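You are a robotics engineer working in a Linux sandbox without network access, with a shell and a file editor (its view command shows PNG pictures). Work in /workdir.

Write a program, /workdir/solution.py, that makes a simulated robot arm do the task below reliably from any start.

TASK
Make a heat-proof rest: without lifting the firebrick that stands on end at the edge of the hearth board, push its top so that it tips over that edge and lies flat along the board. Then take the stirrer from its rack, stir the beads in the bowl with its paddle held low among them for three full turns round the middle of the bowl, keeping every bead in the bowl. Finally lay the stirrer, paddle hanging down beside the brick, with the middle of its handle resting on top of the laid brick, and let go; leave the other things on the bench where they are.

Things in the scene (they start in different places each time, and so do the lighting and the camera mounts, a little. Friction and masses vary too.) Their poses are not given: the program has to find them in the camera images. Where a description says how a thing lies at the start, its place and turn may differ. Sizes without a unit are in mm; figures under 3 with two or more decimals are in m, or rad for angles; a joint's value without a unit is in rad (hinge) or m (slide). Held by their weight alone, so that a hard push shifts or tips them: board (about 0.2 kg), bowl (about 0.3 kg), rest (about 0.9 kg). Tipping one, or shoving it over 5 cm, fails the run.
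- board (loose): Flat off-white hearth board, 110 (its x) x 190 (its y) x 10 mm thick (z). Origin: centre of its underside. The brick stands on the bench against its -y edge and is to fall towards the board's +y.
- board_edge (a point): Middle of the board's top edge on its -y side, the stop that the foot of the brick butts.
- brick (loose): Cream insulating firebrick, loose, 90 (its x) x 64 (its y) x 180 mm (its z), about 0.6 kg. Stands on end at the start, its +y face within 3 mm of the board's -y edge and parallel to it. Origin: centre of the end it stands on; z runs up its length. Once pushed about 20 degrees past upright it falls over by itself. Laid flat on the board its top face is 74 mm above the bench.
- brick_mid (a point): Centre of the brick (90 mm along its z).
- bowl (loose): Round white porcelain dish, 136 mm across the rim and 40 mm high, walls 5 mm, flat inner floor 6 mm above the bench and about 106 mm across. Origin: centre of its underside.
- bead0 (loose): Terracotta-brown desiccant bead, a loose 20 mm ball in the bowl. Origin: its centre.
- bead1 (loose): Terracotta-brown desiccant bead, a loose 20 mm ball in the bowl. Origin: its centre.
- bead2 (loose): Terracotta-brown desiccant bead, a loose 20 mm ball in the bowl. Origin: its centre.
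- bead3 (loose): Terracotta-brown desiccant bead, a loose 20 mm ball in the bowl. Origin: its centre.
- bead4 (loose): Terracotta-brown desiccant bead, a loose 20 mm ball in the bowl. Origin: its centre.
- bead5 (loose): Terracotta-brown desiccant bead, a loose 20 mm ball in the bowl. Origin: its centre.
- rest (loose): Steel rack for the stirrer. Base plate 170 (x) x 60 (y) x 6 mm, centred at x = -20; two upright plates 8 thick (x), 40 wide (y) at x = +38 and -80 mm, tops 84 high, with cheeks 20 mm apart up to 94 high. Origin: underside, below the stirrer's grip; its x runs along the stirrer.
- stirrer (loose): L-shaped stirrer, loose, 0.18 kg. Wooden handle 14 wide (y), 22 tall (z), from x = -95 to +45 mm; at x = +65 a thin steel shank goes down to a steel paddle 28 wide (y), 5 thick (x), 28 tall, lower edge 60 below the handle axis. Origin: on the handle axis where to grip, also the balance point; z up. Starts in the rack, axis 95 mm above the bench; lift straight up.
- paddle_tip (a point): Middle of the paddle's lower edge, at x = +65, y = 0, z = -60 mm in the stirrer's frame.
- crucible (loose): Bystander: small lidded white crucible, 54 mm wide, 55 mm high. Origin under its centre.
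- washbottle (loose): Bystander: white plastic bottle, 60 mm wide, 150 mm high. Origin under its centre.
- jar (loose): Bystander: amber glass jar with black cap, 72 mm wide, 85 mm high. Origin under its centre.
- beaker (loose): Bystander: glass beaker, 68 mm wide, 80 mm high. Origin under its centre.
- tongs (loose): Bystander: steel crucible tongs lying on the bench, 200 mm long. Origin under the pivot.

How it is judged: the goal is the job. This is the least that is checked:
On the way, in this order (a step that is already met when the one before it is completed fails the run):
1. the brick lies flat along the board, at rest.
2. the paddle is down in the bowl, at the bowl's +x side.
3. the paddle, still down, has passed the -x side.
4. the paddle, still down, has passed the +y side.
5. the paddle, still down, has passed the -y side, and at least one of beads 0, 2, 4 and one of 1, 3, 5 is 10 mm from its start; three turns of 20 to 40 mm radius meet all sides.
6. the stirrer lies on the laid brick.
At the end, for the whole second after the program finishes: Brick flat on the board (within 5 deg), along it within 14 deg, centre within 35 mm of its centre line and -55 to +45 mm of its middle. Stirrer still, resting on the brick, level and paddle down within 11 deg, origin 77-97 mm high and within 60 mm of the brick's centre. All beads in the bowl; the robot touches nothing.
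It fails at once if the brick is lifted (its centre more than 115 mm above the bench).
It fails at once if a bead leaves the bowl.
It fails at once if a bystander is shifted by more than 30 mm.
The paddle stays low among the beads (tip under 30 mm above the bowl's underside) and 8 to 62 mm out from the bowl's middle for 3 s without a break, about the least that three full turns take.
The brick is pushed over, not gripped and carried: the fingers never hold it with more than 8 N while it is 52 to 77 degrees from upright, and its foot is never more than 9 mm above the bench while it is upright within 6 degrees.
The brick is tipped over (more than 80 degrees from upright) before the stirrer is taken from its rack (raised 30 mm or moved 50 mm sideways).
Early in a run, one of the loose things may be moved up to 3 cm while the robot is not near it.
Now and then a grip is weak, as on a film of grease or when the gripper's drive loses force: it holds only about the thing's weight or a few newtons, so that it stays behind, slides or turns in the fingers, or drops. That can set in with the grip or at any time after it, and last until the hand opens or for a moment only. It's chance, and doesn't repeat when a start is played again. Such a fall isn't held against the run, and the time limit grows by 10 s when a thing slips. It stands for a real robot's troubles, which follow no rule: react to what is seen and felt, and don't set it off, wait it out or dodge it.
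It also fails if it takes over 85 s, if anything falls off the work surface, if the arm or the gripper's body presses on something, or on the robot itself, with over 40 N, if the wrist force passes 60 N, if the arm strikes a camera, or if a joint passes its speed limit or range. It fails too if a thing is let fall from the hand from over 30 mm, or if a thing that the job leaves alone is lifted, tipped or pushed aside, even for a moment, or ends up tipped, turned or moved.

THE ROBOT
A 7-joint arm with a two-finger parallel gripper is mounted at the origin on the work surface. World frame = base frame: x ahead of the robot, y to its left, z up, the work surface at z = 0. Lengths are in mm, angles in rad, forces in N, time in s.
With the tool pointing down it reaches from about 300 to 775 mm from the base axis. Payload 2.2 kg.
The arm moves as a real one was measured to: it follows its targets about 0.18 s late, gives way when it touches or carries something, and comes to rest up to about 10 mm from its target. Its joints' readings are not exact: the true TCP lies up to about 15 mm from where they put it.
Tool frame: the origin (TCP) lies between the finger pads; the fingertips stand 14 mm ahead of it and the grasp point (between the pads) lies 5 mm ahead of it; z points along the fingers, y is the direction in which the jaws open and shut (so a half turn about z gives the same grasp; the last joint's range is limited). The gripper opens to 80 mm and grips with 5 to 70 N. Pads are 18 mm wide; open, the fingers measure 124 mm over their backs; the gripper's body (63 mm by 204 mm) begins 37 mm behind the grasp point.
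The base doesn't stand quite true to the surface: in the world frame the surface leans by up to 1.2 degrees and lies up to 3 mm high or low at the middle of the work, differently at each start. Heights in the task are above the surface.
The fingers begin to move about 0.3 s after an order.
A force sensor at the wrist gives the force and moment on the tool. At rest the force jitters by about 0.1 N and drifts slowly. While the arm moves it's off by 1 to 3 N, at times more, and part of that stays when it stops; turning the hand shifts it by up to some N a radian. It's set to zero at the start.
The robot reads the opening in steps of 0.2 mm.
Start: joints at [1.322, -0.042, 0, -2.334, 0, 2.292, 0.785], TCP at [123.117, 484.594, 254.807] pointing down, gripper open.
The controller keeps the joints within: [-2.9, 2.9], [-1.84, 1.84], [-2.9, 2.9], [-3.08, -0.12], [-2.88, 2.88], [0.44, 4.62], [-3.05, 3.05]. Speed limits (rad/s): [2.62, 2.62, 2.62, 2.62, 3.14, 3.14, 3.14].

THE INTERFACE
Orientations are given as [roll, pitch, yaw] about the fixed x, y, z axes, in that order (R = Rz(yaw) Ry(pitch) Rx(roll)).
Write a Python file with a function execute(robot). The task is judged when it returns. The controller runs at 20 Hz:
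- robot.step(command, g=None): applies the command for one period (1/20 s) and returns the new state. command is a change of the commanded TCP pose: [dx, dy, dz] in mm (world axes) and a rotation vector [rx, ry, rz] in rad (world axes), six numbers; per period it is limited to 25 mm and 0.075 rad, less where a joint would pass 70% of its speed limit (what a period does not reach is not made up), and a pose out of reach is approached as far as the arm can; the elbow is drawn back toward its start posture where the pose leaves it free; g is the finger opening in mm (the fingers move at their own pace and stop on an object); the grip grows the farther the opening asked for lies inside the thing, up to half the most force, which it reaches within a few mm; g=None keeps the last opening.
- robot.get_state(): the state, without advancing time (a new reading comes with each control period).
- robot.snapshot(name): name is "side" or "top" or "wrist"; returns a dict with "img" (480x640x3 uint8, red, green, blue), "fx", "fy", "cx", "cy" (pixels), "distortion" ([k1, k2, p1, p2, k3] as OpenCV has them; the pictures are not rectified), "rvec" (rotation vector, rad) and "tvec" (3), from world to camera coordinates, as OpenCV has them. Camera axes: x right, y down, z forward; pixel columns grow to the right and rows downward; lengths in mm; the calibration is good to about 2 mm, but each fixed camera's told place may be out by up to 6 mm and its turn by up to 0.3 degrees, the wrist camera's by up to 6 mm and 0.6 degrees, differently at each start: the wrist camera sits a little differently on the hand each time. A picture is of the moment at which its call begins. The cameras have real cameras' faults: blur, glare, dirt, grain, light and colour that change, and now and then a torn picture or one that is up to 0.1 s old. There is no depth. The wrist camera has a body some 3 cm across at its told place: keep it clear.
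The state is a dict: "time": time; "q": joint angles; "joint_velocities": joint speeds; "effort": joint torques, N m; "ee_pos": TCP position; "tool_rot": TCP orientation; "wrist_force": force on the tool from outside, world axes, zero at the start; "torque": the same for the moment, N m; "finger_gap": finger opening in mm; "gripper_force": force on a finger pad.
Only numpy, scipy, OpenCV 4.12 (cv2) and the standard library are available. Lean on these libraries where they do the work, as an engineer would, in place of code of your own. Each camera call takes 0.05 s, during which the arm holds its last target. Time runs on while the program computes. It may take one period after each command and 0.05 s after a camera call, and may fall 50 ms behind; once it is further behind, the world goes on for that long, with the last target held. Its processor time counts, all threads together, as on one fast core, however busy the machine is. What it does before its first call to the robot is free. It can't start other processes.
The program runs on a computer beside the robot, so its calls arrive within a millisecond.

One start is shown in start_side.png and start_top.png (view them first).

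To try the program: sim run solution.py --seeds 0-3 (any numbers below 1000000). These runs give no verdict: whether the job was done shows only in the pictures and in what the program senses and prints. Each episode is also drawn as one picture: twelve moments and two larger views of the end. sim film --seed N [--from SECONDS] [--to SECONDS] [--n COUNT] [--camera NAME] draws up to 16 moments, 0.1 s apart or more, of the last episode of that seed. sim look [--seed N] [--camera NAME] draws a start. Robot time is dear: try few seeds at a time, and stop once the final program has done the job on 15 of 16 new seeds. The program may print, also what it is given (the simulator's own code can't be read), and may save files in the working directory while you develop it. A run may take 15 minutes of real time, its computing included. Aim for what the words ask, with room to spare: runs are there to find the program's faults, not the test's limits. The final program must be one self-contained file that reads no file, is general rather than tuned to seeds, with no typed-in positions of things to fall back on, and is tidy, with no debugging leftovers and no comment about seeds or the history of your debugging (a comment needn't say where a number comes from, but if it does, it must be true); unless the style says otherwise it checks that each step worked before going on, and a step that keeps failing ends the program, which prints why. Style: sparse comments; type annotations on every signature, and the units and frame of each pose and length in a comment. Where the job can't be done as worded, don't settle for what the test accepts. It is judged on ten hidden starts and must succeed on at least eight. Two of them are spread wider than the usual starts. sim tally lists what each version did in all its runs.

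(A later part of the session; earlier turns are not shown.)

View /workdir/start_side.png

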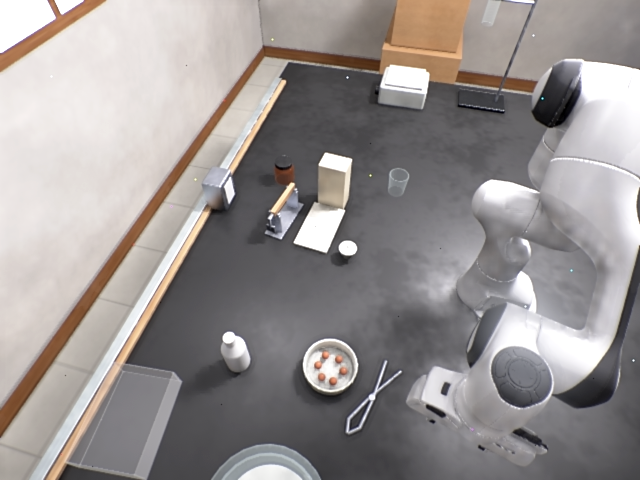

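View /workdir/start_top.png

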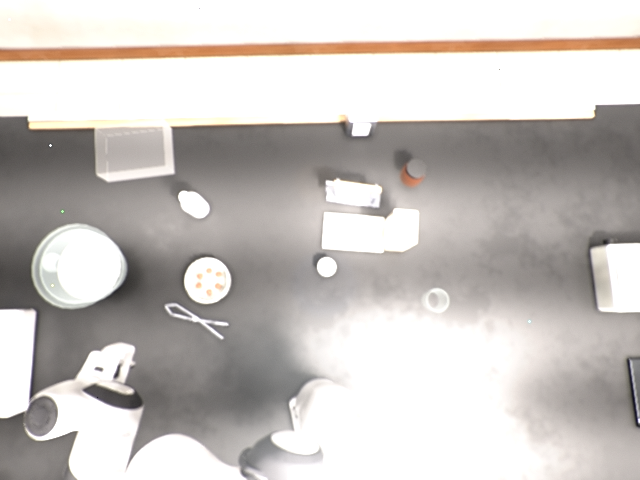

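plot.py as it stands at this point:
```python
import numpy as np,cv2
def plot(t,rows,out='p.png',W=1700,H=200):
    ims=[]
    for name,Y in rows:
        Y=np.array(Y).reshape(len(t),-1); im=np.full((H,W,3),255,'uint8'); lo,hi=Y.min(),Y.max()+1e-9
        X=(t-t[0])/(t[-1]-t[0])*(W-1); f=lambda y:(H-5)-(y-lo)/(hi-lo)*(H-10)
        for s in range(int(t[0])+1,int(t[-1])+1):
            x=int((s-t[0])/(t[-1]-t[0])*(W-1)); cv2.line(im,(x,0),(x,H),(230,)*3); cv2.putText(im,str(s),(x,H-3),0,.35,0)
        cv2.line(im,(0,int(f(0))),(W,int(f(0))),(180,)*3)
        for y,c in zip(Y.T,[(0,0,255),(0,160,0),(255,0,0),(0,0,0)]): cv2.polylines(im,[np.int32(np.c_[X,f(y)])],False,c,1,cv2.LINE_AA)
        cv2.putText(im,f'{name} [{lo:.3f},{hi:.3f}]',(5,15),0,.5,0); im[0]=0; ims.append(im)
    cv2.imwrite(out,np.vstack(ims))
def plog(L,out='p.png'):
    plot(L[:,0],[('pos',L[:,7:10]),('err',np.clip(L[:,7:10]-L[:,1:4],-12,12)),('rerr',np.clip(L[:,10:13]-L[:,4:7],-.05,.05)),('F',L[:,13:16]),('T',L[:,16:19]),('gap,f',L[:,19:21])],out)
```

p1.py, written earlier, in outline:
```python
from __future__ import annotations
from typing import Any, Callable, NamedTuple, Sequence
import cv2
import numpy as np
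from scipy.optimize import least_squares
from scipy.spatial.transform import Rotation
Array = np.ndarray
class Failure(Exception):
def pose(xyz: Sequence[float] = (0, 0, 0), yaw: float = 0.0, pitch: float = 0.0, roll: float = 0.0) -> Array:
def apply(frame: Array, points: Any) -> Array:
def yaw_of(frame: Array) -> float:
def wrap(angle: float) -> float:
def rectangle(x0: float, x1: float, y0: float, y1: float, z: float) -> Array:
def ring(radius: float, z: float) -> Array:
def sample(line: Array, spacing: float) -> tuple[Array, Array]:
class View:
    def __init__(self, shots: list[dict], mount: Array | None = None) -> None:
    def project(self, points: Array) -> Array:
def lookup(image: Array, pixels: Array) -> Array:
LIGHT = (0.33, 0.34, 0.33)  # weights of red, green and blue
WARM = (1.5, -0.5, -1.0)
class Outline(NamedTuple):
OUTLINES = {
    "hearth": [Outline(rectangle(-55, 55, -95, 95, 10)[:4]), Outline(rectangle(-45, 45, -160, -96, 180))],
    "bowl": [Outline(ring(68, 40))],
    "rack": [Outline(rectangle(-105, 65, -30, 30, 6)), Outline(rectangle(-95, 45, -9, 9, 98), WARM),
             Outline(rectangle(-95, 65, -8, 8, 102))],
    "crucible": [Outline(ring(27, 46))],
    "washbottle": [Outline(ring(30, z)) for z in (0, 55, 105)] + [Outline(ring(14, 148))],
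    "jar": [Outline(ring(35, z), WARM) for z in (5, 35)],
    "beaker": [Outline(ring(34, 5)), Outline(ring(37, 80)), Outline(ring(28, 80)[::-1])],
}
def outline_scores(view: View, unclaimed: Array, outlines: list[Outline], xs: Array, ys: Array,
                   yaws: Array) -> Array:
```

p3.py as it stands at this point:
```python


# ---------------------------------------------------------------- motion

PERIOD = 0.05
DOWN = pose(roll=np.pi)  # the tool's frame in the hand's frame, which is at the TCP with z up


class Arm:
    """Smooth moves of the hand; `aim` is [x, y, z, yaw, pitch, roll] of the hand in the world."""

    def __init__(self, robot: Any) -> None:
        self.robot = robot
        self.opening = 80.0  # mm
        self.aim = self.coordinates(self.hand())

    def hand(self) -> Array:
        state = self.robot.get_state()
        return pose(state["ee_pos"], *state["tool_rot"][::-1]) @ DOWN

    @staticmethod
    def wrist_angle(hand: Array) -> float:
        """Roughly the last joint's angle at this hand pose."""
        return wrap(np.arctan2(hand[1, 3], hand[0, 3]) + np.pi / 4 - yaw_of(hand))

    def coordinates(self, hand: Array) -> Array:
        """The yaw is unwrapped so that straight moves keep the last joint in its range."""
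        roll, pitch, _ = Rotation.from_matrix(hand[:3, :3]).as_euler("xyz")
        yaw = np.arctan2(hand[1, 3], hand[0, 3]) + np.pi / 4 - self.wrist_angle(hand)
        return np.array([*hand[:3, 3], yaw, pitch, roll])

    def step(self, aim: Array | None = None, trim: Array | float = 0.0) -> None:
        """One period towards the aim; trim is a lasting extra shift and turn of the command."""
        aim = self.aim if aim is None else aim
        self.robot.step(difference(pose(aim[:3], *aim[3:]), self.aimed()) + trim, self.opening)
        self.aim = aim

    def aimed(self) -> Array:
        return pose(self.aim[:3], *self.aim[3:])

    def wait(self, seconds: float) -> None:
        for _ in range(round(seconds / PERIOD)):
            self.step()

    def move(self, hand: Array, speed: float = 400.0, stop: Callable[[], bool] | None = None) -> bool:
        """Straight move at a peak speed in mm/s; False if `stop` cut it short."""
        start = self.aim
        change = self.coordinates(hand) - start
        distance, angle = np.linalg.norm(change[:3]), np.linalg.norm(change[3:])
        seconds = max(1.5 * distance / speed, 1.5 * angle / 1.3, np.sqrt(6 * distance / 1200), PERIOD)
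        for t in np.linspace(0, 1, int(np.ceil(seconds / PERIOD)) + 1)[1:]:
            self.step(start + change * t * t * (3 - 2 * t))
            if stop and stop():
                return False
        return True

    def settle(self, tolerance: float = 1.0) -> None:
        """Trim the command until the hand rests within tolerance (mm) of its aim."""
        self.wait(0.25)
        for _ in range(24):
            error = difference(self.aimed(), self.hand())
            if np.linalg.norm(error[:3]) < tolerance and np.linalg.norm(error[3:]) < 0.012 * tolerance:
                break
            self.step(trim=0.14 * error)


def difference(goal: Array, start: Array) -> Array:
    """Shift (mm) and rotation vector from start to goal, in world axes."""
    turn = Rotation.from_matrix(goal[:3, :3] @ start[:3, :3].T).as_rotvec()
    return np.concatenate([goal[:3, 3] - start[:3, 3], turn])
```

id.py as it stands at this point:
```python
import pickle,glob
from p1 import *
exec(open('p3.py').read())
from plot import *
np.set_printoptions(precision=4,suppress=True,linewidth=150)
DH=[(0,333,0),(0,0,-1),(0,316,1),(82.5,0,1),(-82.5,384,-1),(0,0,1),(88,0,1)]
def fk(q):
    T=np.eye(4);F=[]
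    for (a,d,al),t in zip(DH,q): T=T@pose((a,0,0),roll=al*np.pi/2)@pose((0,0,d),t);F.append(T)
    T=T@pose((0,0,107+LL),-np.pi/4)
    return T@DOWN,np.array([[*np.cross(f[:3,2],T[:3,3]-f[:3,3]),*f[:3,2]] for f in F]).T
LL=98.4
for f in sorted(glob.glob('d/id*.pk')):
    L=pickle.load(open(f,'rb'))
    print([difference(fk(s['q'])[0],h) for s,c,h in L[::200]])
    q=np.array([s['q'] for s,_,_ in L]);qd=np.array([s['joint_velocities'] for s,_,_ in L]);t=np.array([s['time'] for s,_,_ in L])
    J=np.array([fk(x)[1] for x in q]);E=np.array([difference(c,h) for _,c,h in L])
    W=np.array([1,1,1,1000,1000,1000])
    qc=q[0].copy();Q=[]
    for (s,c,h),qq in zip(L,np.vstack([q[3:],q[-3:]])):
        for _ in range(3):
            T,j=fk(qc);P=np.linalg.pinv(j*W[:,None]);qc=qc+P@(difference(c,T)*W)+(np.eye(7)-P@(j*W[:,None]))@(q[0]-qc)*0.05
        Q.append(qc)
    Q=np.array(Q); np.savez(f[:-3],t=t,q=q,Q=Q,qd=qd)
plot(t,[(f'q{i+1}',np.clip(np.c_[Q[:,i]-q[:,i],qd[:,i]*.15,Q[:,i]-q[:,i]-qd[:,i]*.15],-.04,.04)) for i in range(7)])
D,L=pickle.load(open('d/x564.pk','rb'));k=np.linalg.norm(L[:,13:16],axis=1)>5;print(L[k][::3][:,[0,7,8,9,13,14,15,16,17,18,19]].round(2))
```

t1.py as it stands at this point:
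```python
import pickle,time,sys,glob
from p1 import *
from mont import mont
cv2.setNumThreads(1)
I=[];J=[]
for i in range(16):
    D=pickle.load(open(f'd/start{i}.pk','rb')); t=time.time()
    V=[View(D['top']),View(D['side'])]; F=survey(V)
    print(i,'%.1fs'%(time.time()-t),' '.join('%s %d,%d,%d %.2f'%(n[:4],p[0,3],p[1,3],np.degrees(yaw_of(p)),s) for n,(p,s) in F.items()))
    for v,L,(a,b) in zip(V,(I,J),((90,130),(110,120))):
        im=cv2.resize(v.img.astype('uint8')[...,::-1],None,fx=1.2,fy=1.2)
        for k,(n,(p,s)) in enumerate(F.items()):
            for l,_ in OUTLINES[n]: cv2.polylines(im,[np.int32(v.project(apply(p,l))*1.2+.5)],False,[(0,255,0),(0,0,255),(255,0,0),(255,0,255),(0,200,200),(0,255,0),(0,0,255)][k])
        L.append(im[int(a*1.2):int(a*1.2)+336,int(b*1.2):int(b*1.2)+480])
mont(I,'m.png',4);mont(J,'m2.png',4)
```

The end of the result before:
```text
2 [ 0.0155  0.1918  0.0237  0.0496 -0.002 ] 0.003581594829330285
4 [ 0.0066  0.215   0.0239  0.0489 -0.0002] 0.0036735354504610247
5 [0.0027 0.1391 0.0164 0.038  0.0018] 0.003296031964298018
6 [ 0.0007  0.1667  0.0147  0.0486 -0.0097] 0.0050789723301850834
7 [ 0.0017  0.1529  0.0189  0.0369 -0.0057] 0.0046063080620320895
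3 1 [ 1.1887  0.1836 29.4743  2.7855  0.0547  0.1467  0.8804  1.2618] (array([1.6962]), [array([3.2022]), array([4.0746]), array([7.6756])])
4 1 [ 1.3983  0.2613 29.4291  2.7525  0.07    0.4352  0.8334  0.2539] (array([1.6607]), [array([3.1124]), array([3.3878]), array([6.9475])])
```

```bash
cd /workdir; cat > p3.py <<'E'


# ---------------------------------------------------------------- motion

PERIOD = 0.05
REACH = 765.0  # mm from the base axis
DOWN = pose(roll=np.pi)  # the tool's frame in the hand's frame, which is at the TCP with z up
# Modified Denavit-Hartenberg rows: a (mm), d (mm), alpha (quarter turns).
LINKS = [(0, 333, 0), (0, 0, -1), (0, 316, 1), (82.5, 0, 1), (-82.5, 384, -1), (0, 0, 1), (88, 0, 1)]
LINK_POSES = [pose((a, 0, 0), roll=alpha * np.pi / 2) @ pose((0, 0, d)) for a, d, alpha in LINKS]
DEAD_BAND = np.array([0.002, 0.020, 0.002, 0.022, 0.015, 0.015, 0.016])  # rad, each joint's friction
LAG = np.array([0.17, 0.23, 0.17, 0.24, 0.17, 0.19, 0.18])  # s, of each joint


def difference(goal: Array, start: Array) -> Array:
    """Shift (mm) and rotation vector from start to goal, in their parent frame's axes."""
    turn = Rotation.from_matrix(goal[:3, :3] @ start[:3, :3].T).as_rotvec()
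    return np.concatenate([goal[:3, 3] - start[:3, 3], turn])


def displaced(start: Array, change: Array) -> Array:
    out = start.copy()
    out[:3, :3] = Rotation.from_rotvec(change[3:]).as_matrix() @ start[:3, :3]
    out[:3, 3] += change[:3]
    return out


def wrist_angle(hand: Array) -> float:
    """Roughly the last joint's angle at this hand pose."""
    return wrap(np.arctan2(hand[1, 3], hand[0, 3]) + np.pi / 4 - yaw_of(hand))


def reachable(hand: Array) -> bool:
    return 290 < np.hypot(*hand[:2, 3]) <= REACH and abs(wrist_angle(hand)) < 2.7


def coordinates(hand: Array) -> Array:
    """[x, y, z, yaw, pitch, roll], the yaw unwrapped so that the last joint stays in its range."""
    roll, pitch, _ = Rotation.from_matrix(hand[:3, :3]).as_euler("xyz")
    yaw = np.arctan2(hand[1, 3], hand[0, 3]) + np.pi / 4 - wrist_angle(hand)
    return np.array([*hand[:3, 3], yaw, pitch, roll])


class Arm:
    """Makes the hand follow its aims (world poses) four periods late, in spite of joint friction."""

    def __init__(self, robot: Any) -> None:
        self.robot = robot
        self.opening = 80.0  # mm
        self.command = self.hand()
        self.aims = [self.command] * 5  # newest first
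        self.friction = np.zeros(7)  # rad
        self.trim = np.zeros(6)  # mm and rad, world axes

    def hand(self) -> Array:
        state = self.robot.get_state()
        return pose(state["ee_pos"], *state["tool_rot"][::-1]) @ DOWN

    def read(self, key: str) -> Any:
        return self.robot.get_state()[key]

    def jacobian(self) -> Array:
        frame, columns = np.eye(4), []
        tcp = self.read("ee_pos")
        for link, angle in zip(LINK_POSES, self.read("q")):
            frame = frame @ link @ pose(yaw=angle)
            columns.append([*np.cross(frame[:3, 2], tcp - frame[:3, 3]), *frame[:3, 2]])
        return np.array(columns).T

    def step(self, aim: Array | None = None) -> None:
        aims = self.aims = [self.aims[0] if aim is None else aim] + self.aims[:-1]
        jacobian = self.jacobian()
        inverse = np.linalg.pinv(jacobian)
        error = difference(aims[4], self.hand())
        coming = inverse @ difference(aims[1], aims[2])
        self.friction = np.clip(self.friction + GF * coming + KF * inverse @ error, -DEAD_BAND, DEAD_BAND)
        limit = np.repeat([20.0, 0.08], 3)
        self.trim = np.clip(self.trim + KI * error, -limit, limit)
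        lead = jacobian @ (self.friction + LAG * coming / PERIOD)
        change = difference(displaced(aims[4], lead + self.trim + np.clip(KP * error, -limit, limit)), self.command)
        # Stay inside the controller's limits, or part of the change would be lost unnoticed.
        change /= max(1.0, np.linalg.norm(change[:3]) / 24.5, np.linalg.norm(change[3:]) / 0.073,
                      np.abs(inverse @ change).max() / 0.08)
        self.command = displaced(self.command, change)
        self.robot.step(change, self.opening)

    def wait(self, seconds: float) -> None:
        for _ in range(round(seconds / PERIOD)):
            self.step()

    def move(self, hand: Array, speed: float = 350.0, stop: Callable[[], bool] | None = None) -> bool:
        """Straight move at a peak speed in mm/s; False if `stop` cut it short."""
        if np.hypot(*hand[:2, 3]) > REACH + 15:
            raise Failure("the place to go to is out of reach")
        start = coordinates(self.aims[0])
        change = coordinates(hand) - start
        distance, angle = np.linalg.norm(change[:3]), np.linalg.norm(change[3:])
        seconds = max(1.5 * distance / speed, 1.5 * angle / 1.15, np.sqrt(6 * distance / 900), PERIOD)
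        for t in np.linspace(0, 1, int(np.ceil(seconds / PERIOD)) + 1)[1:]:
            now = start + change * t * t * (3 - 2 * t)
            self.step(pose(now[:3], *now[3:]))
            if stop and stop():
                return False
        return True

    def settle(self, tolerance: float = 1.5) -> None:
        """Wait, a second at most, until the hand is within tolerance (mm) of its aim."""
        self.wait(0.3)
        for _ in range(14):
            if np.linalg.norm(difference(self.aims[0], self.hand())[:3]) < tolerance:
                break
            self.step()
E
cat > x2.py <<'E'

import pickle
GF,KF,KI,KP=15,1,.1,.7
def execute(robot):
    global GF,KF,KI,KP
    L=[]; arm=Arm(robot); os_=arm.step
    def step(*a,**k):
        os_(*a,**k); s=robot.get_state(); L.append([s['time'],*coordinates(arm.aims[3]),*coordinates(arm.hand()),*s['wrist_force'],*s['torque'],s['finger_gap'],s['gripper_force']])
    arm.step=step
    p=np.array((540,200,330.))
    arm.move(pose(p,1.57)); arm.wait(1)
    for GF,KF,KI,KP in ((15,1,.1,.7),(25,2,.15,1.1),(10,.4,.08,.5),(25,.5,.08,1.1)):
        n=len(L)
        arm.move(pose(p-[0,0,70],1.57),150); arm.wait(.8)
        for t in np.arange(0,4.5,.05):
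            a=2*np.pi*t/3; r=25*min(t,1,4.5-t); arm.step(pose(p+[r*np.cos(a),r*np.sin(a),-70],1.57))
        arm.wait(.5);arm.move(pose(p,1.57),150); arm.wait(.8)
        A=np.array(L[n:]);e=A[:,7:13]-A[:,1:7];print(e.std(0).round(3),abs(e).max(0).round(3))
    pickle.dump(np.array(L),open('d/ctl.pk','wb'))
E
cat p1.py p3.py x2.py > dev.py; sim run dev.py --seeds 1; python3 -c "
import pickle
from plot import *
plog(pickle.load(open('d/ctl.pk','rb')))"
```

View /workdir/p.png

```text
seed 1: ran (36.7 s)
  peaks (forces smoothed over 0.04 s; joint_speed as a share of its limit): {'wrist_N': 3.07, 'joint_speed': 0.28}
  printed:
    [2.494 1.331 4.739 0.005 0.006 0.011] [7.9310e+00 3.1000e+00 1.6249e+01 1.2000e-02 1.7000e-02 3.3000e-02]
    [2.788e+00 1.752e+00 6.648e+00 4.000e-03 4.000e-03 1.200e-02] [9.677e+00 4.776e+00 2.754e+01 1.300e-02 1.500e-02 4.100e-02]
    [2.839e+00 1.884e+00 7.310e+00 5.000e-03 6.000e-03 1.500e-02] [8.2920e+00 4.2370e+00 3.1429e+01 1.1000e-02 2.0000e-02 5.3000e-02]
    [2.100e+00 1.407e+00 4.912e+00 4.000e-03 4.000e-03 1.000e-02] [7.4680e+00 4.0010e+00 2.1022e+01 1.2000e-02 1.7000e-02 4.3000e-02]
seed 1 drawn, picture: /workdir/pics/film_24_1.png
1 run
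```

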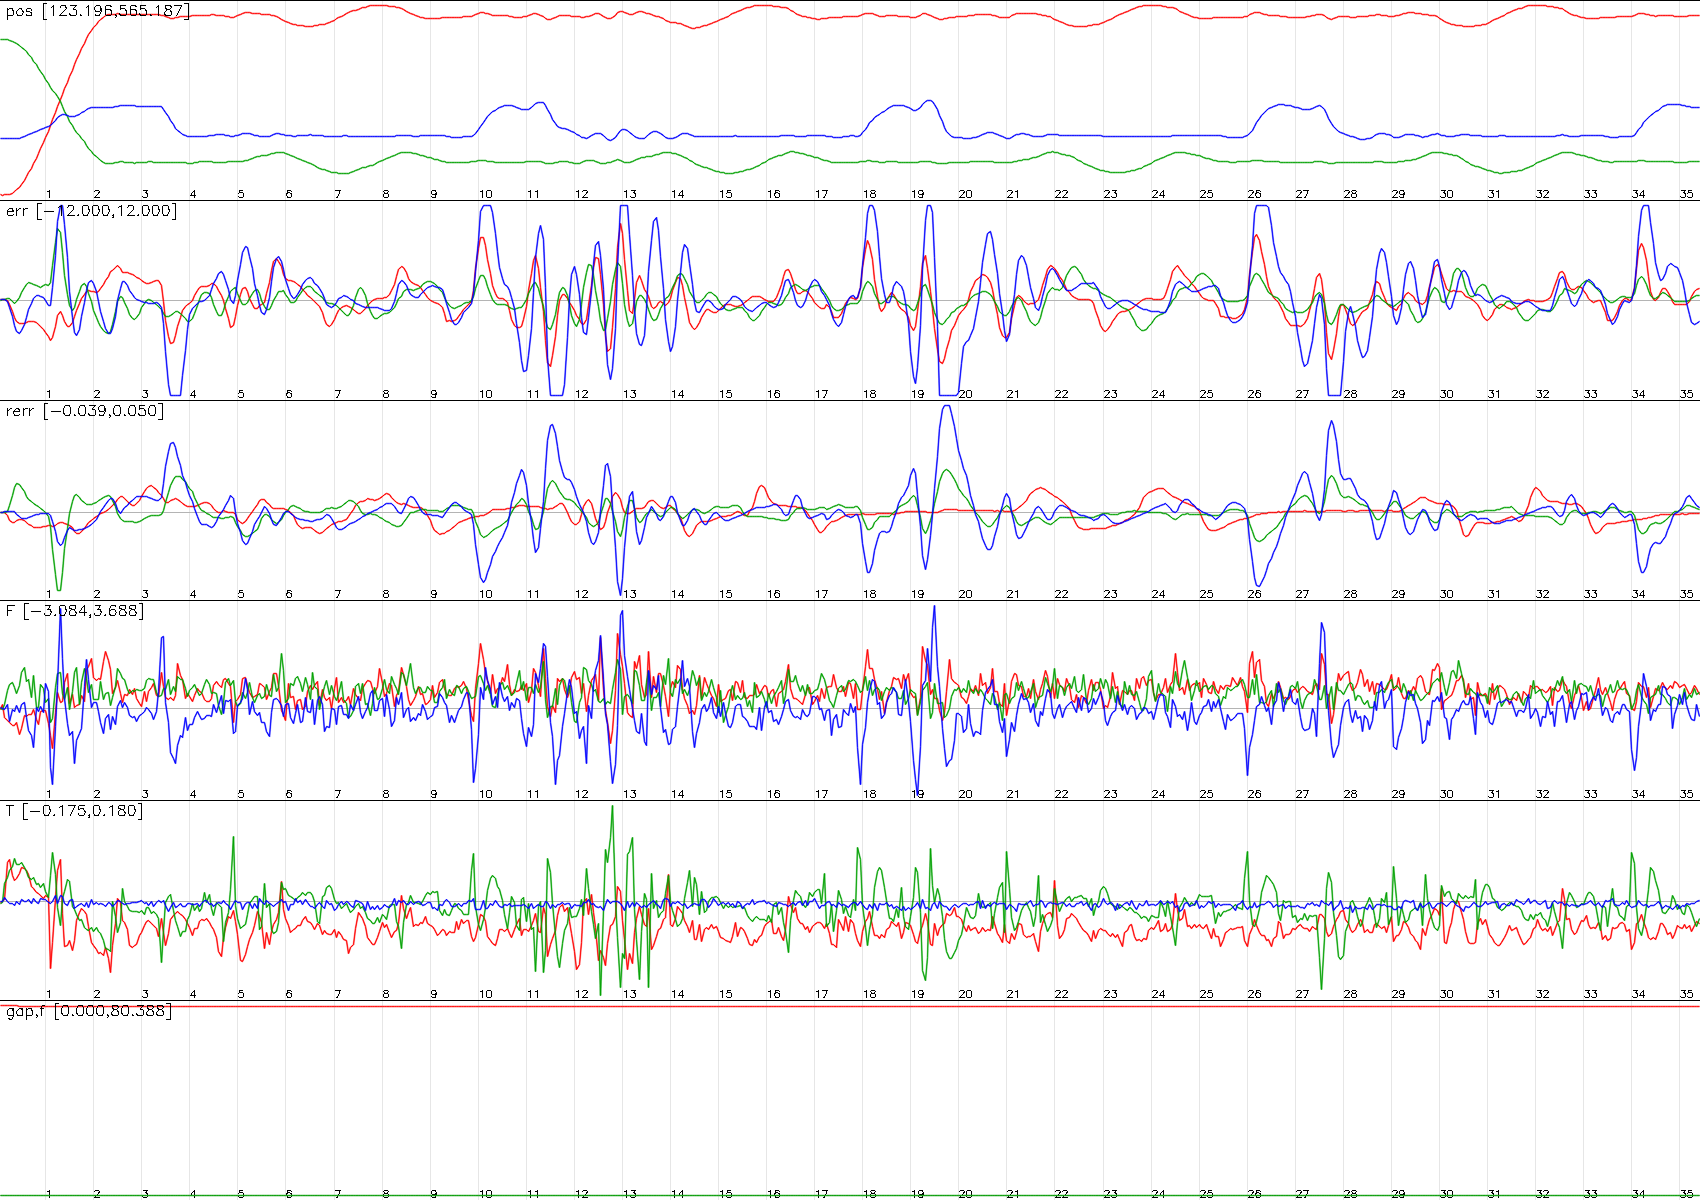

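```bash
cd /workdir; cat > x2.py <<'E'

import pickle
GF,KF,KI,KP=15,1,.1,.7
def execute(robot):
    global GF,KF,KI,KP
    L=[]; arm=Arm(robot); os_=arm.step
    def step(*a,**k):
        os_(*a,**k); L.append((robot.get_state(),arm.command,arm.hand()))
    arm.step=step
    p=np.array((330,470,330.))
    arm.move(pose(p,1.57)); arm.wait(1)
    for GF,KF,KI,KP in ((15,1,.1,.7),(15,0,.0,.0)):
        arm.move(pose(p-[0,0,70],1.57),150); arm.wait(.8)
        for t in np.arange(0,4.5,.05):
            a=2*np.pi*t/3; r=25*min(t,1,4.5-t); arm.step(pose(p+[r*np.cos(a),r*np.sin(a),-70],1.57))
        arm.wait(.5);arm.move(pose(p,1.57),150); arm.wait(.8)
    pickle.dump(L,open('d/ctl.pk','wb'))
E
cat p1.py p3.py x2.py > dev.py; sim run dev.py --seeds 1 | head -1
cat > id4.py <<'E'
src=open('id.py').read(); exec(src[:src.index("for f in sorted")])
from scipy.optimize import differential_evolution as de
L=pickle.load(open('d/ctl.pk','rb'))
q=np.array([s['q'] for s,_,_ in L]);qd=np.array([s['joint_velocities'] for s,_,_ in L]);t=np.array([s['time'] for s,_,_ in L]);print(np.unique(np.diff(t).round(3)))
J=np.array([fk(x)[1] for x in q+qd*.08]);E=np.array([difference(c,h) for _,c,h in L]);W=np.array([1,1,1,1000,1000,1000])
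U=q+np.array([np.linalg.pinv(j*W[:,None])@(e*W) for j,e in zip(J,E)])
q[:,0]+=q[:,2];U[:,0]+=U[:,2]
rows=[]
for i in (0,1,3,4,5,6):
    def sim(P):
        m,b,d,dl,off,bl=P;x=np.full(P.shape[1],q[0,i]);v=0*x;X=[x];ub=x
        UU=np.interp(np.arange(len(q)*5)[:,None]*.01+.005-dl,np.arange(len(q))*.05,U[:,i])
        for k in range(5*len(q)-5):
            ub=np.clip(ub,UU[k]-bl,UU[k]+bl)
            imp=m*v+.01*(ub-x-off); v=np.sign(imp)*np.maximum(abs(imp)-.01*d,0)/(m+.01*b+1e-4); x=x+.01*v
            if k%5==4:X.append(x)
        return np.array(X)
    r=de(lambda P:abs(sim(P)-q[:,i,None]).mean(0),[(1e-4,.04),(.01,.3),(0,.05),(0,.2),(-.02,.02),(0,.03)],vectorized=True,updating='deferred',maxiter=80,polish=False);print(i+1,r.x,r.fun)
    rows.append((f'q{i+1}',np.c_[U[:,i],q[:,i],sim(r.x[:,None])][40:]))
plot(t[40:],rows)
E
python3 id4.py
```

View /workdir/p.png

```text
seed 1: ran (19.65 s)
[0.05]
1 [0.0005 0.068  0.0056 0.0996 0.0027 0.0001] 0.0010314175852527503
2 [ 0.0003  0.2984  0.0019  0.089  -0.0017  0.0014] 0.008279718010566796
4 [ 0.0159  0.2855  0.0127  0.0075 -0.0013  0.006 ] 0.0065988575136401734
5 [0.0047 0.2308 0.0186 0.1866 0.0038 0.0003] 0.0002998037464197768
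6 [ 0.0014  0.0352  0.0103  0.1283 -0.0032  0.0128] 0.0031176787394053954
7 [ 0.0027  0.1758  0.0276  0.0164 -0.004   0.0005] 0.0021943460745037532
```

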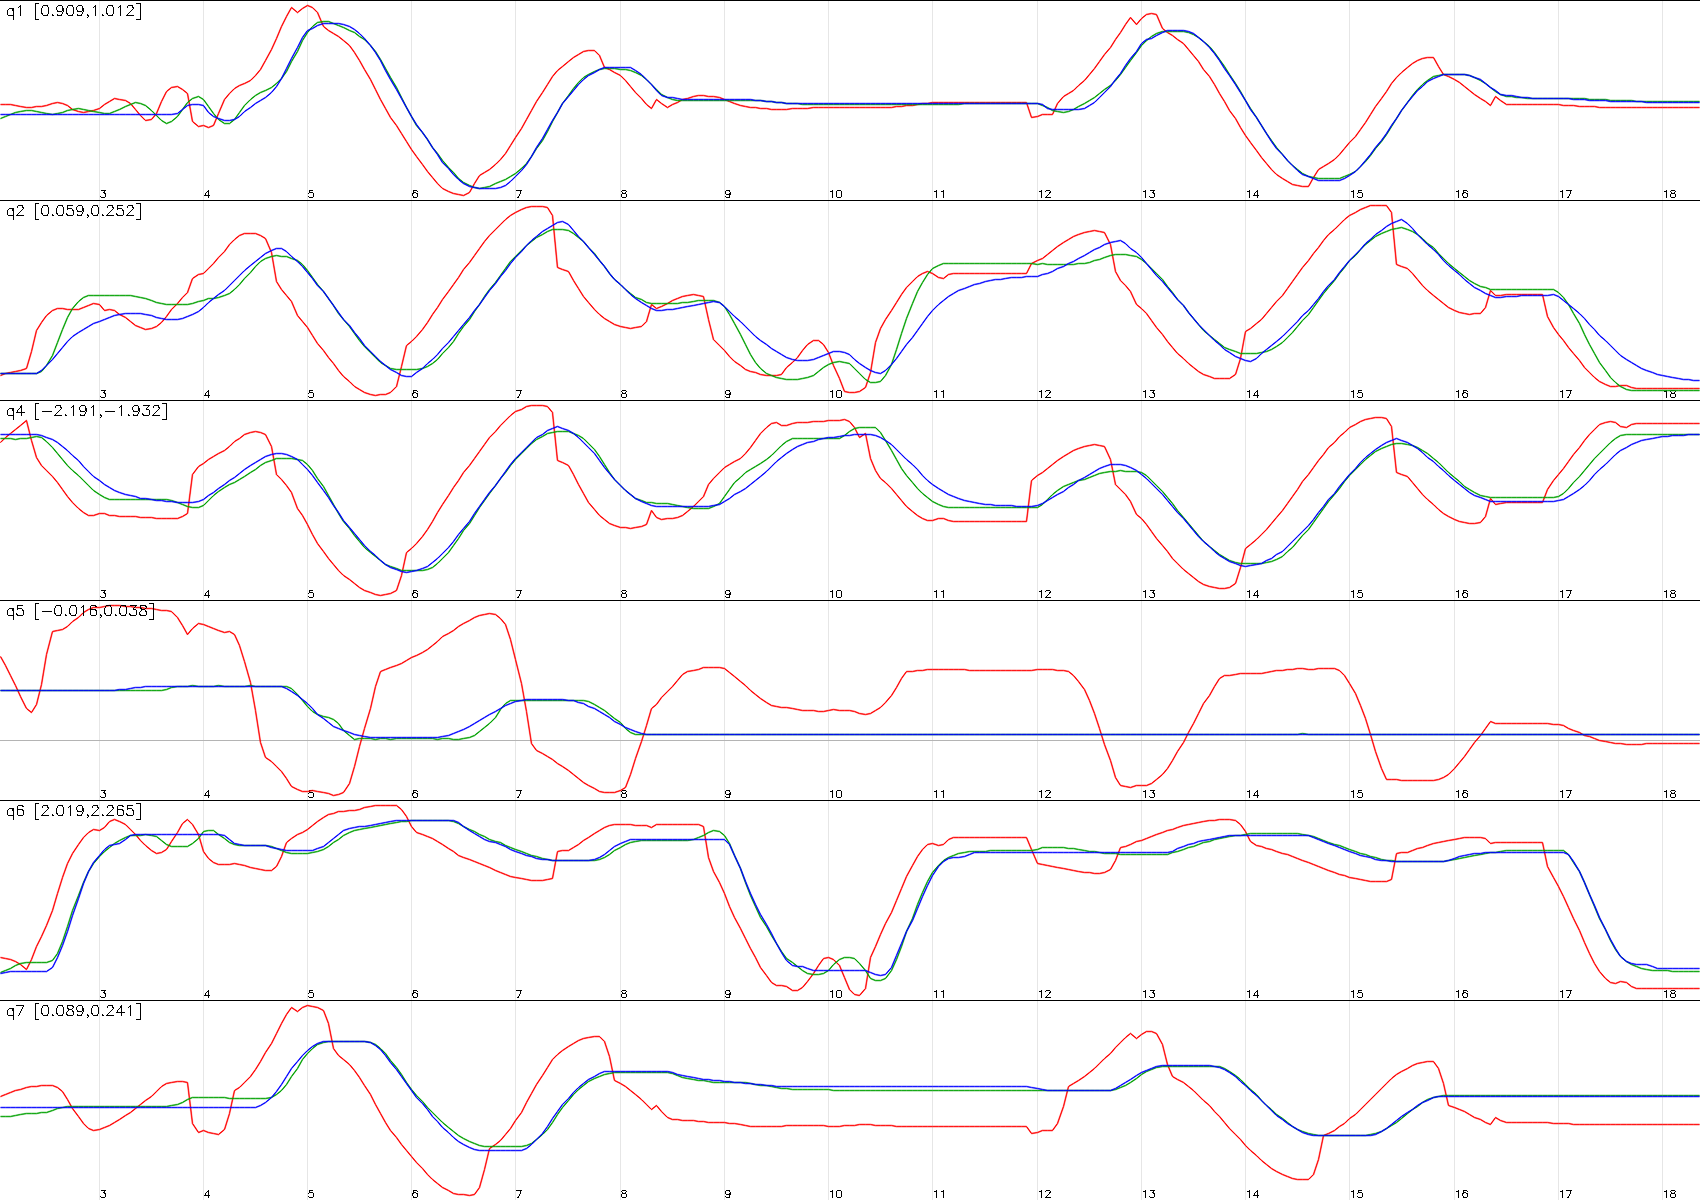

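```bash
cd /workdir; cat > id5.py <<'E'
src=open('id.py').read(); exec(src[:src.index("for f in sorted")])
S=np.array([1e-3]*3+[1]*3)
Kq=np.array([40,30,50,25,35,25,10.]);Dq=np.array([4,6,5,5,3,2,1.])
L=pickle.load(open('d/ctl.pk','rb'))+pickle.load(open('d/id41612.pk','rb'))
q=np.array([s['q'] for s,_,_ in L]);qd=np.array([s['joint_velocities'] for s,_,_ in L]);t=np.arange(len(q))*.05
qdd=np.gradient(qd,axis=0)/.05
J=np.array([fk(x)[1]*S[:,None] for x in q+qd*.05]); Pi=np.linalg.pinv(J)
for dl in (0,1,2):
  E=np.array([difference(L[max(k-dl,0)][1],L[k][2])*S for k in range(len(L))])
  dq=np.einsum('kij,kj->ki',Pi,E); v=np.einsum('kij,kj->ki',J,qd)
  for kx,kr in ((0,0),(200,15),(400,15),(750,15),(750,5),(1200,15)):
    tau=Kq*dq+np.einsum('kji,kj->ki',J,E*np.repeat([kx,kr],3));dx=np.einsum('kji,kj->ki',J,v*np.repeat([37,2],3))
    o=[]
    for i in range(7):
        k=(abs(qd[:,i])>.015)&(abs(qd).max(1)<.45)&(abs(E).max(1)<.1)
        A=np.c_[np.sign(qd[k,i]),qd[k,i],dx[k,i],np.ones(k.sum()),qdd[k]];c=np.linalg.lstsq(A,tau[k,i],rcond=None)[0];o.append([*c[:4],(A@c-tau[k,i]).std()/tau[k,i].std()])
    o=np.array(o);print(dl,kx,kr,'res',o[:,4].round(2),'f',o[:,0].round(2))
    if (kx,kr)==(750,15):print(o[:,1:4].T.round(2))
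E
python3 id5.py
```

```text
0 0 0 res [0.3  0.1  0.45 0.14 0.08 0.23 0.15] f [0.2  0.65 0.03 0.63 0.65 0.43 0.25]
0 200 15 res [0.18 0.14 0.27 0.14 0.09 0.18 0.07] f [0.24 0.82 0.21 0.89 0.84 0.5  0.52]
0 400 15 res [0.17 0.15 0.22 0.14 0.09 0.24 0.07] f [0.25 0.92 0.4  1.27 0.9  0.34 0.52]
0 750 15 res [0.2  0.17 0.22 0.15 0.12 0.38 0.07] f [0.28 1.1  0.74 1.94 1.   0.05 0.52]
[[  4.13   6.09 -11.8   11.66   1.94   3.62   2.01]
 [  3.49   3.08   3.78   2.52   2.87   2.94   1.39]
 [  0.82  -0.25   0.41  -0.01   0.04  -0.13  -0.1 ]]
0 750 5 res [0.23 0.18 0.24 0.14 0.14 0.44 0.09] f [ 0.26  1.06  0.74  2.02  0.92 -0.11  0.34]
0 1200 15 res [0.22 0.18 0.23 0.15 0.16 0.43 0.07] f [ 0.31  1.33  1.17  2.79  1.13 -0.32  0.52]
1 0 0 res [0.36 0.11 0.51 0.12 0.07 0.18 0.15] f [0.19 0.6  0.02 0.62 0.68 0.48 0.25]
1 200 15 res [0.19 0.08 0.35 0.08 0.07 0.08 0.03] f [0.27 0.85 0.17 0.94 0.85 0.52 0.52]
1 400 15 res [0.16 0.07 0.26 0.07 0.08 0.2  0.03] f [0.28 1.06 0.39 1.36 0.89 0.33 0.52]
1 750 15 res [0.22 0.11 0.26 0.07 0.11 0.43 0.03] f [ 0.29  1.42  0.79  2.11  0.96 -0.01  0.52]
[[  2.5    2.11 -13.13   8.86   1.35   2.24   1.56]
 [  2.56   2.48   2.8    1.95   2.17   2.04   1.03]
 [  0.76  -0.25   0.5    0.     0.02  -0.13  -0.1 ]]
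1 750 5 res [0.27 0.13 0.3  0.07 0.13 0.5  0.07] f [ 0.24  1.39  0.84  2.18  0.87 -0.16  0.34]
1 1200 15 res [0.26 0.14 0.28 0.07 0.15 0.49 0.03] f [ 0.31  1.89  1.29  3.06  1.04 -0.43  0.52]
2 0 0 res [0.45 0.14 0.63 0.15 0.09 0.18 0.16] f [0.18 0.54 0.03 0.59 0.7  0.48 0.25]
2 200 15 res [0.25 0.11 0.48 0.13 0.08 0.08 0.04] f [0.27 0.75 0.17 0.86 0.86 0.51 0.52]
2 400 15 res [0.22 0.11 0.37 0.13 0.1  0.26 0.04] f [0.3  0.91 0.38 1.23 0.88 0.33 0.52]
2 750 15 res [0.28 0.14 0.36 0.14 0.13 0.54 0.04] f [0.36 1.19 0.75 1.89 0.92 0.01 0.52]
[[  0.65   3.01 -12.83   8.55   0.69   1.29   1.11]
 [  1.68   1.58   1.86   1.09   1.42   1.26   0.65]
 [  0.73  -0.24   0.55  -0.02   0.03  -0.15  -0.1 ]]
2 750 5 res [0.33 0.16 0.39 0.13 0.16 0.61 0.08] f [ 0.32  1.16  0.79  1.96  0.83 -0.13  0.34]
2 1200 15 res [0.32 0.17 0.37 0.14 0.18 0.57 0.04] f [ 0.43  1.55  1.22  2.73  0.97 -0.4   0.52]
```

```bash
cd /workdir; cat > id6.py <<'E'
src=open('id5.py').read(); exec(src[:src.index("for dl in")])
E=np.array([difference(L[max(k-1,0)][1],L[k][2])*S for k in range(len(L))])
dq=np.einsum('kij,kj->ki',Pi,E); v=np.einsum('kij,kj->ki',J,qd); a=np.einsum('kij,kj->ki',J,qdd)
qv=np.einsum('kij,kj->ki',Pi,v);qa=np.einsum('kij,kj->ki',Pi,a)
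k=(abs(qd)>.015)&((abs(qd).max(1)<.6)&(abs(E).max(1)<.13))[:,None]
k[:,[0,2]]&=(abs(qd-qv).max(1)<.03)[:,None]
print(k.sum(0))
def res(p):
    kx,kr,dx,dr,mx=p[:5];f,D,M=p[5:].reshape(3,7)
    w=E*np.repeat([kx,kr],3)-v*np.repeat([dx,dr],3)-a*np.repeat([mx,0],3)
    r=Kq*dq+np.einsum('kji,kj->ki',J,w)-f*np.sign(qd)-D*qv-M*qa
    return (r/np.sqrt(Kq+np.einsum('kji,j->ki',J**2,np.repeat([kx,kr],3))))[k]
r=least_squares(res,np.r_[300,15,60,3,1,[.5]*7,Dq,[.1]*7],loss='soft_l1',f_scale=.02);print(r.x[:5],r.x[5:].reshape(3,7),r.fun.std())
E
python3 id6.py
```

```text
[201 452 205 502 157 341 334]
[148.5493   9.9819   8.1587   1.3595   1.7203] [[0.2017 0.7875 0.3321 0.863  0.8982 0.4396 0.432 ]
 [6.9124 5.826  6.6765 6.2967 3.9328 3.029  1.6879]
 [0.2793 0.6456 0.4913 0.2133 0.0993 0.1156 0.033 ]] 0.019055216451854633
```

```bash
cd /workdir; python3 - <<'E'
s=open('p3.py').read()
a=s.index("DEAD_BAND =");b=s.index("\n\ndef difference")
s=s[:a]+'''# A model of the arm's springs, in SI units up to a common factor: (per joint, at the TCP).
STIFFNESS = ([40, 30, 50, 25, 35, 25, 10], np.repeat([150, 10], 3))
DAMPING = ([6.9, 5.8, 6.7, 6.3, 3.9, 3.0, 1.7], np.repeat([8, 1.4], 3))
INERTIA = ([0.28, 0.65, 0.49, 0.21, 0.1, 0.12, 0.03], np.repeat([1.7, 0], 3))
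FRICTION = np.array([0.2, 0.75, 0.28, 0.82, 0.8, 0.42, 0.41])
TO_SI = np.repeat([1e-3, 1], 3)
'''+s[b:]
a=s.index("        jacobian = self.jacobian()");b=s.index("        self.command = displaced(self.command")
s=s[:a]+'''        jacobian = self.jacobian()
        inverse = np.linalg.pinv(jacobian)
        stiffness, damping, inertia = (np.diag(joint) + jacobian.T * (tcp * TO_SI ** 2) @ jacobian
                                       for joint, tcp in (STIFFNESS, DAMPING, INERTIA))
        error = difference(aims[3], self.hand())
        after, before = (inverse @ difference(aims[i], aims[i + 1]) / PERIOD for i in (0, 1))
        speed = (after + before) / 2
        self.sliding = np.clip(self.sliding + GF * speed + KF * inverse @ error, -1, 1)
        torque = FRICTION * self.sliding + damping @ speed + inertia @ (after - before) / PERIOD
        limit = np.repeat([20.0, 0.08], 3)
        self.trim = np.clip(self.trim + KI * error, -limit, limit)
        lead = jacobian @ np.linalg.solve(stiffness, torque) + self.trim + np.clip(KP * error, -limit, limit)
        change = difference(displaced(aims[1], lead), self.command)
        # Stay inside the controller's limits, or part of the change would be lost unnoticed.
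        change /= max(1.0, np.linalg.norm(change[:3]) / 24.5, np.linalg.norm(change[3:]) / 0.073,
                      np.abs(inverse @ change).max() / 0.08)
'''+s[b:]
s=s.replace("* 5  # newest","* 4  # newest").replace("self.friction = np.zeros(7)  # rad","self.sliding = np.zeros(7)  # each joint's share of its friction, -1 to 1").replace("four periods","three periods")
open('p3.py','w').write(s)
E
cat > x2.py <<'E'

import pickle
GF,KF,KI,KP=30,20,.08,.4
def execute(robot):
    global GF,KF,KI,KP
    np.set_printoptions(suppress=True)
    L=[]; arm=Arm(robot); os_=arm.step
    def step(*a,**k):
        os_(*a,**k); s=robot.get_state(); L.append([s['time'],*coordinates(arm.aims[2]),*coordinates(arm.hand()),*s['wrist_force'],*s['torque'],s['finger_gap'],s['gripper_force']])
    arm.step=step
    p=np.array((560,100,230.))
    arm.move(pose(p,1.57)); arm.wait(1)
    for GF,KF,KI,KP in ((30,20,.08,.4),(30,60,.08,.4),(30,20,.12,.9)):
        n=len(L)
        arm.move(pose(p-[0,0,70],1.57),150); arm.wait(.8)
        for t in np.arange(0,4.5,.05):
            a=2*np.pi*t/3; r=25*min(t,1,4.5-t); arm.step(pose(p+[r*np.cos(a),r*np.sin(a),-70],1.57))
        arm.wait(.5);arm.move(pose(p,1.57),150); arm.wait(.8)
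        A=np.array(L[n:]);e=A[:,7:13]-A[:,1:7];print(e.std(0).round(3),abs(e).max(0).round(3))
    pickle.dump(np.array(L),open('d/ctl2.pk','wb'))
E
cat p1.py p3.py x2.py > dev.py; sim run dev.py --seeds 1; python3 -c "
import pickle
from plot import *
plog(pickle.load(open('d/ctl2.pk','rb')))"
```

View /workdir/p.png

```text
seed 1: ran (28.95 s)
  peaks (forces smoothed over 0.04 s; joint_speed as a share of its limit): {'wrist_N': 1.29, 'joint_speed': 0.3}
  printed:
    [0.593 1.02  0.978 0.003 0.003 0.002] [1.624 2.853 3.34  0.01  0.007 0.004]
    [0.562 0.883 0.853 0.001 0.001 0.001] [1.607 2.96  2.513 0.003 0.003 0.004]
    [0.685 1.009 1.15  0.002 0.001 0.002] [2.184 2.639 4.138 0.003 0.003 0.006]
seed 1 drawn, picture: /workdir/pics/film_26_1.png
1 run
```

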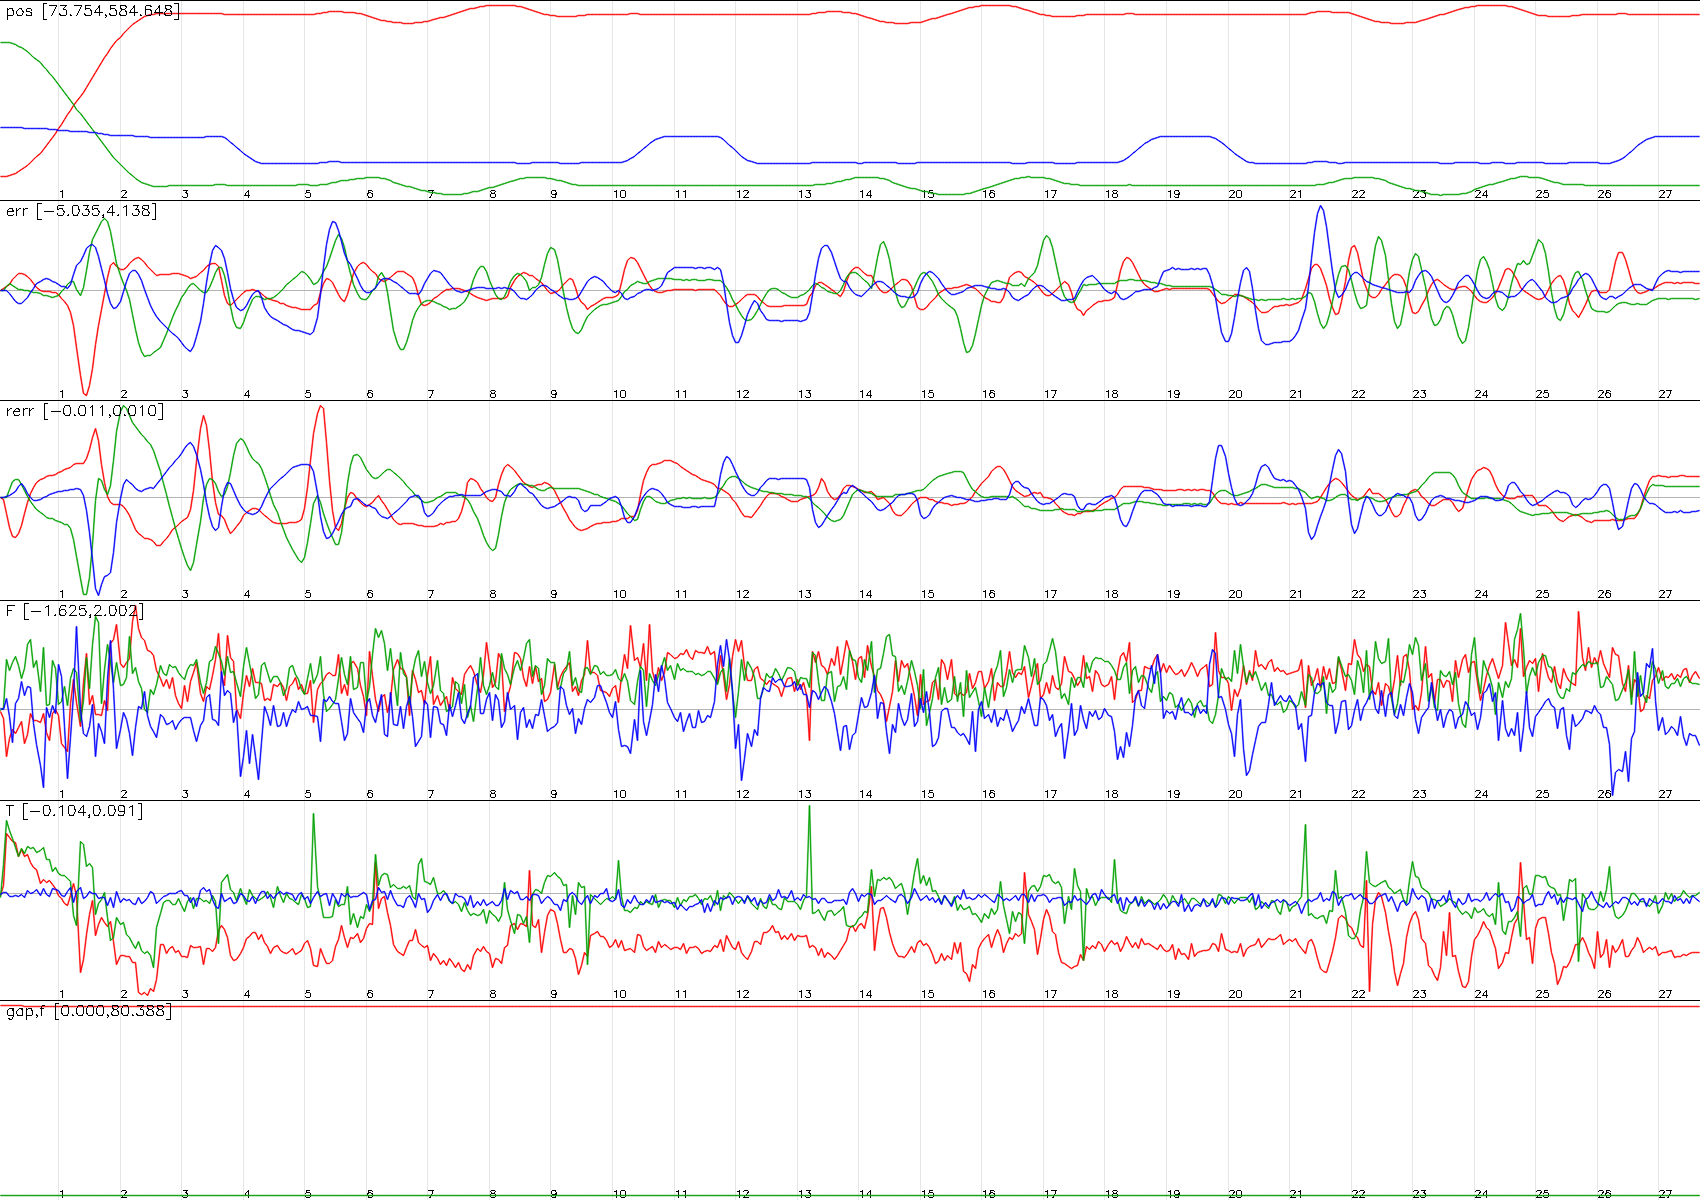

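```bash
cd /workdir; sed -i 's/GF \* speed + KF \* inverse/30 * speed + 60 * inverse/; s/KI \* error/0.08 * error/; s/KP \* error/0.4 * error/' p3.py; python3 -c "
import pickle
from p1 import *
I=[]
for i in (9,15):
    im=View(pickle.load(open(f'd/start{i}.pk','rb'))['wrist']).img.astype('uint8')[330:,:,::-1]
    I.append(cv2.resize(im,None,fx=3,fy=3,interpolation=cv2.INTER_CUBIC))
cv2.imwrite('m.png',np.vstack(I))"
```

View /workdir/m.png

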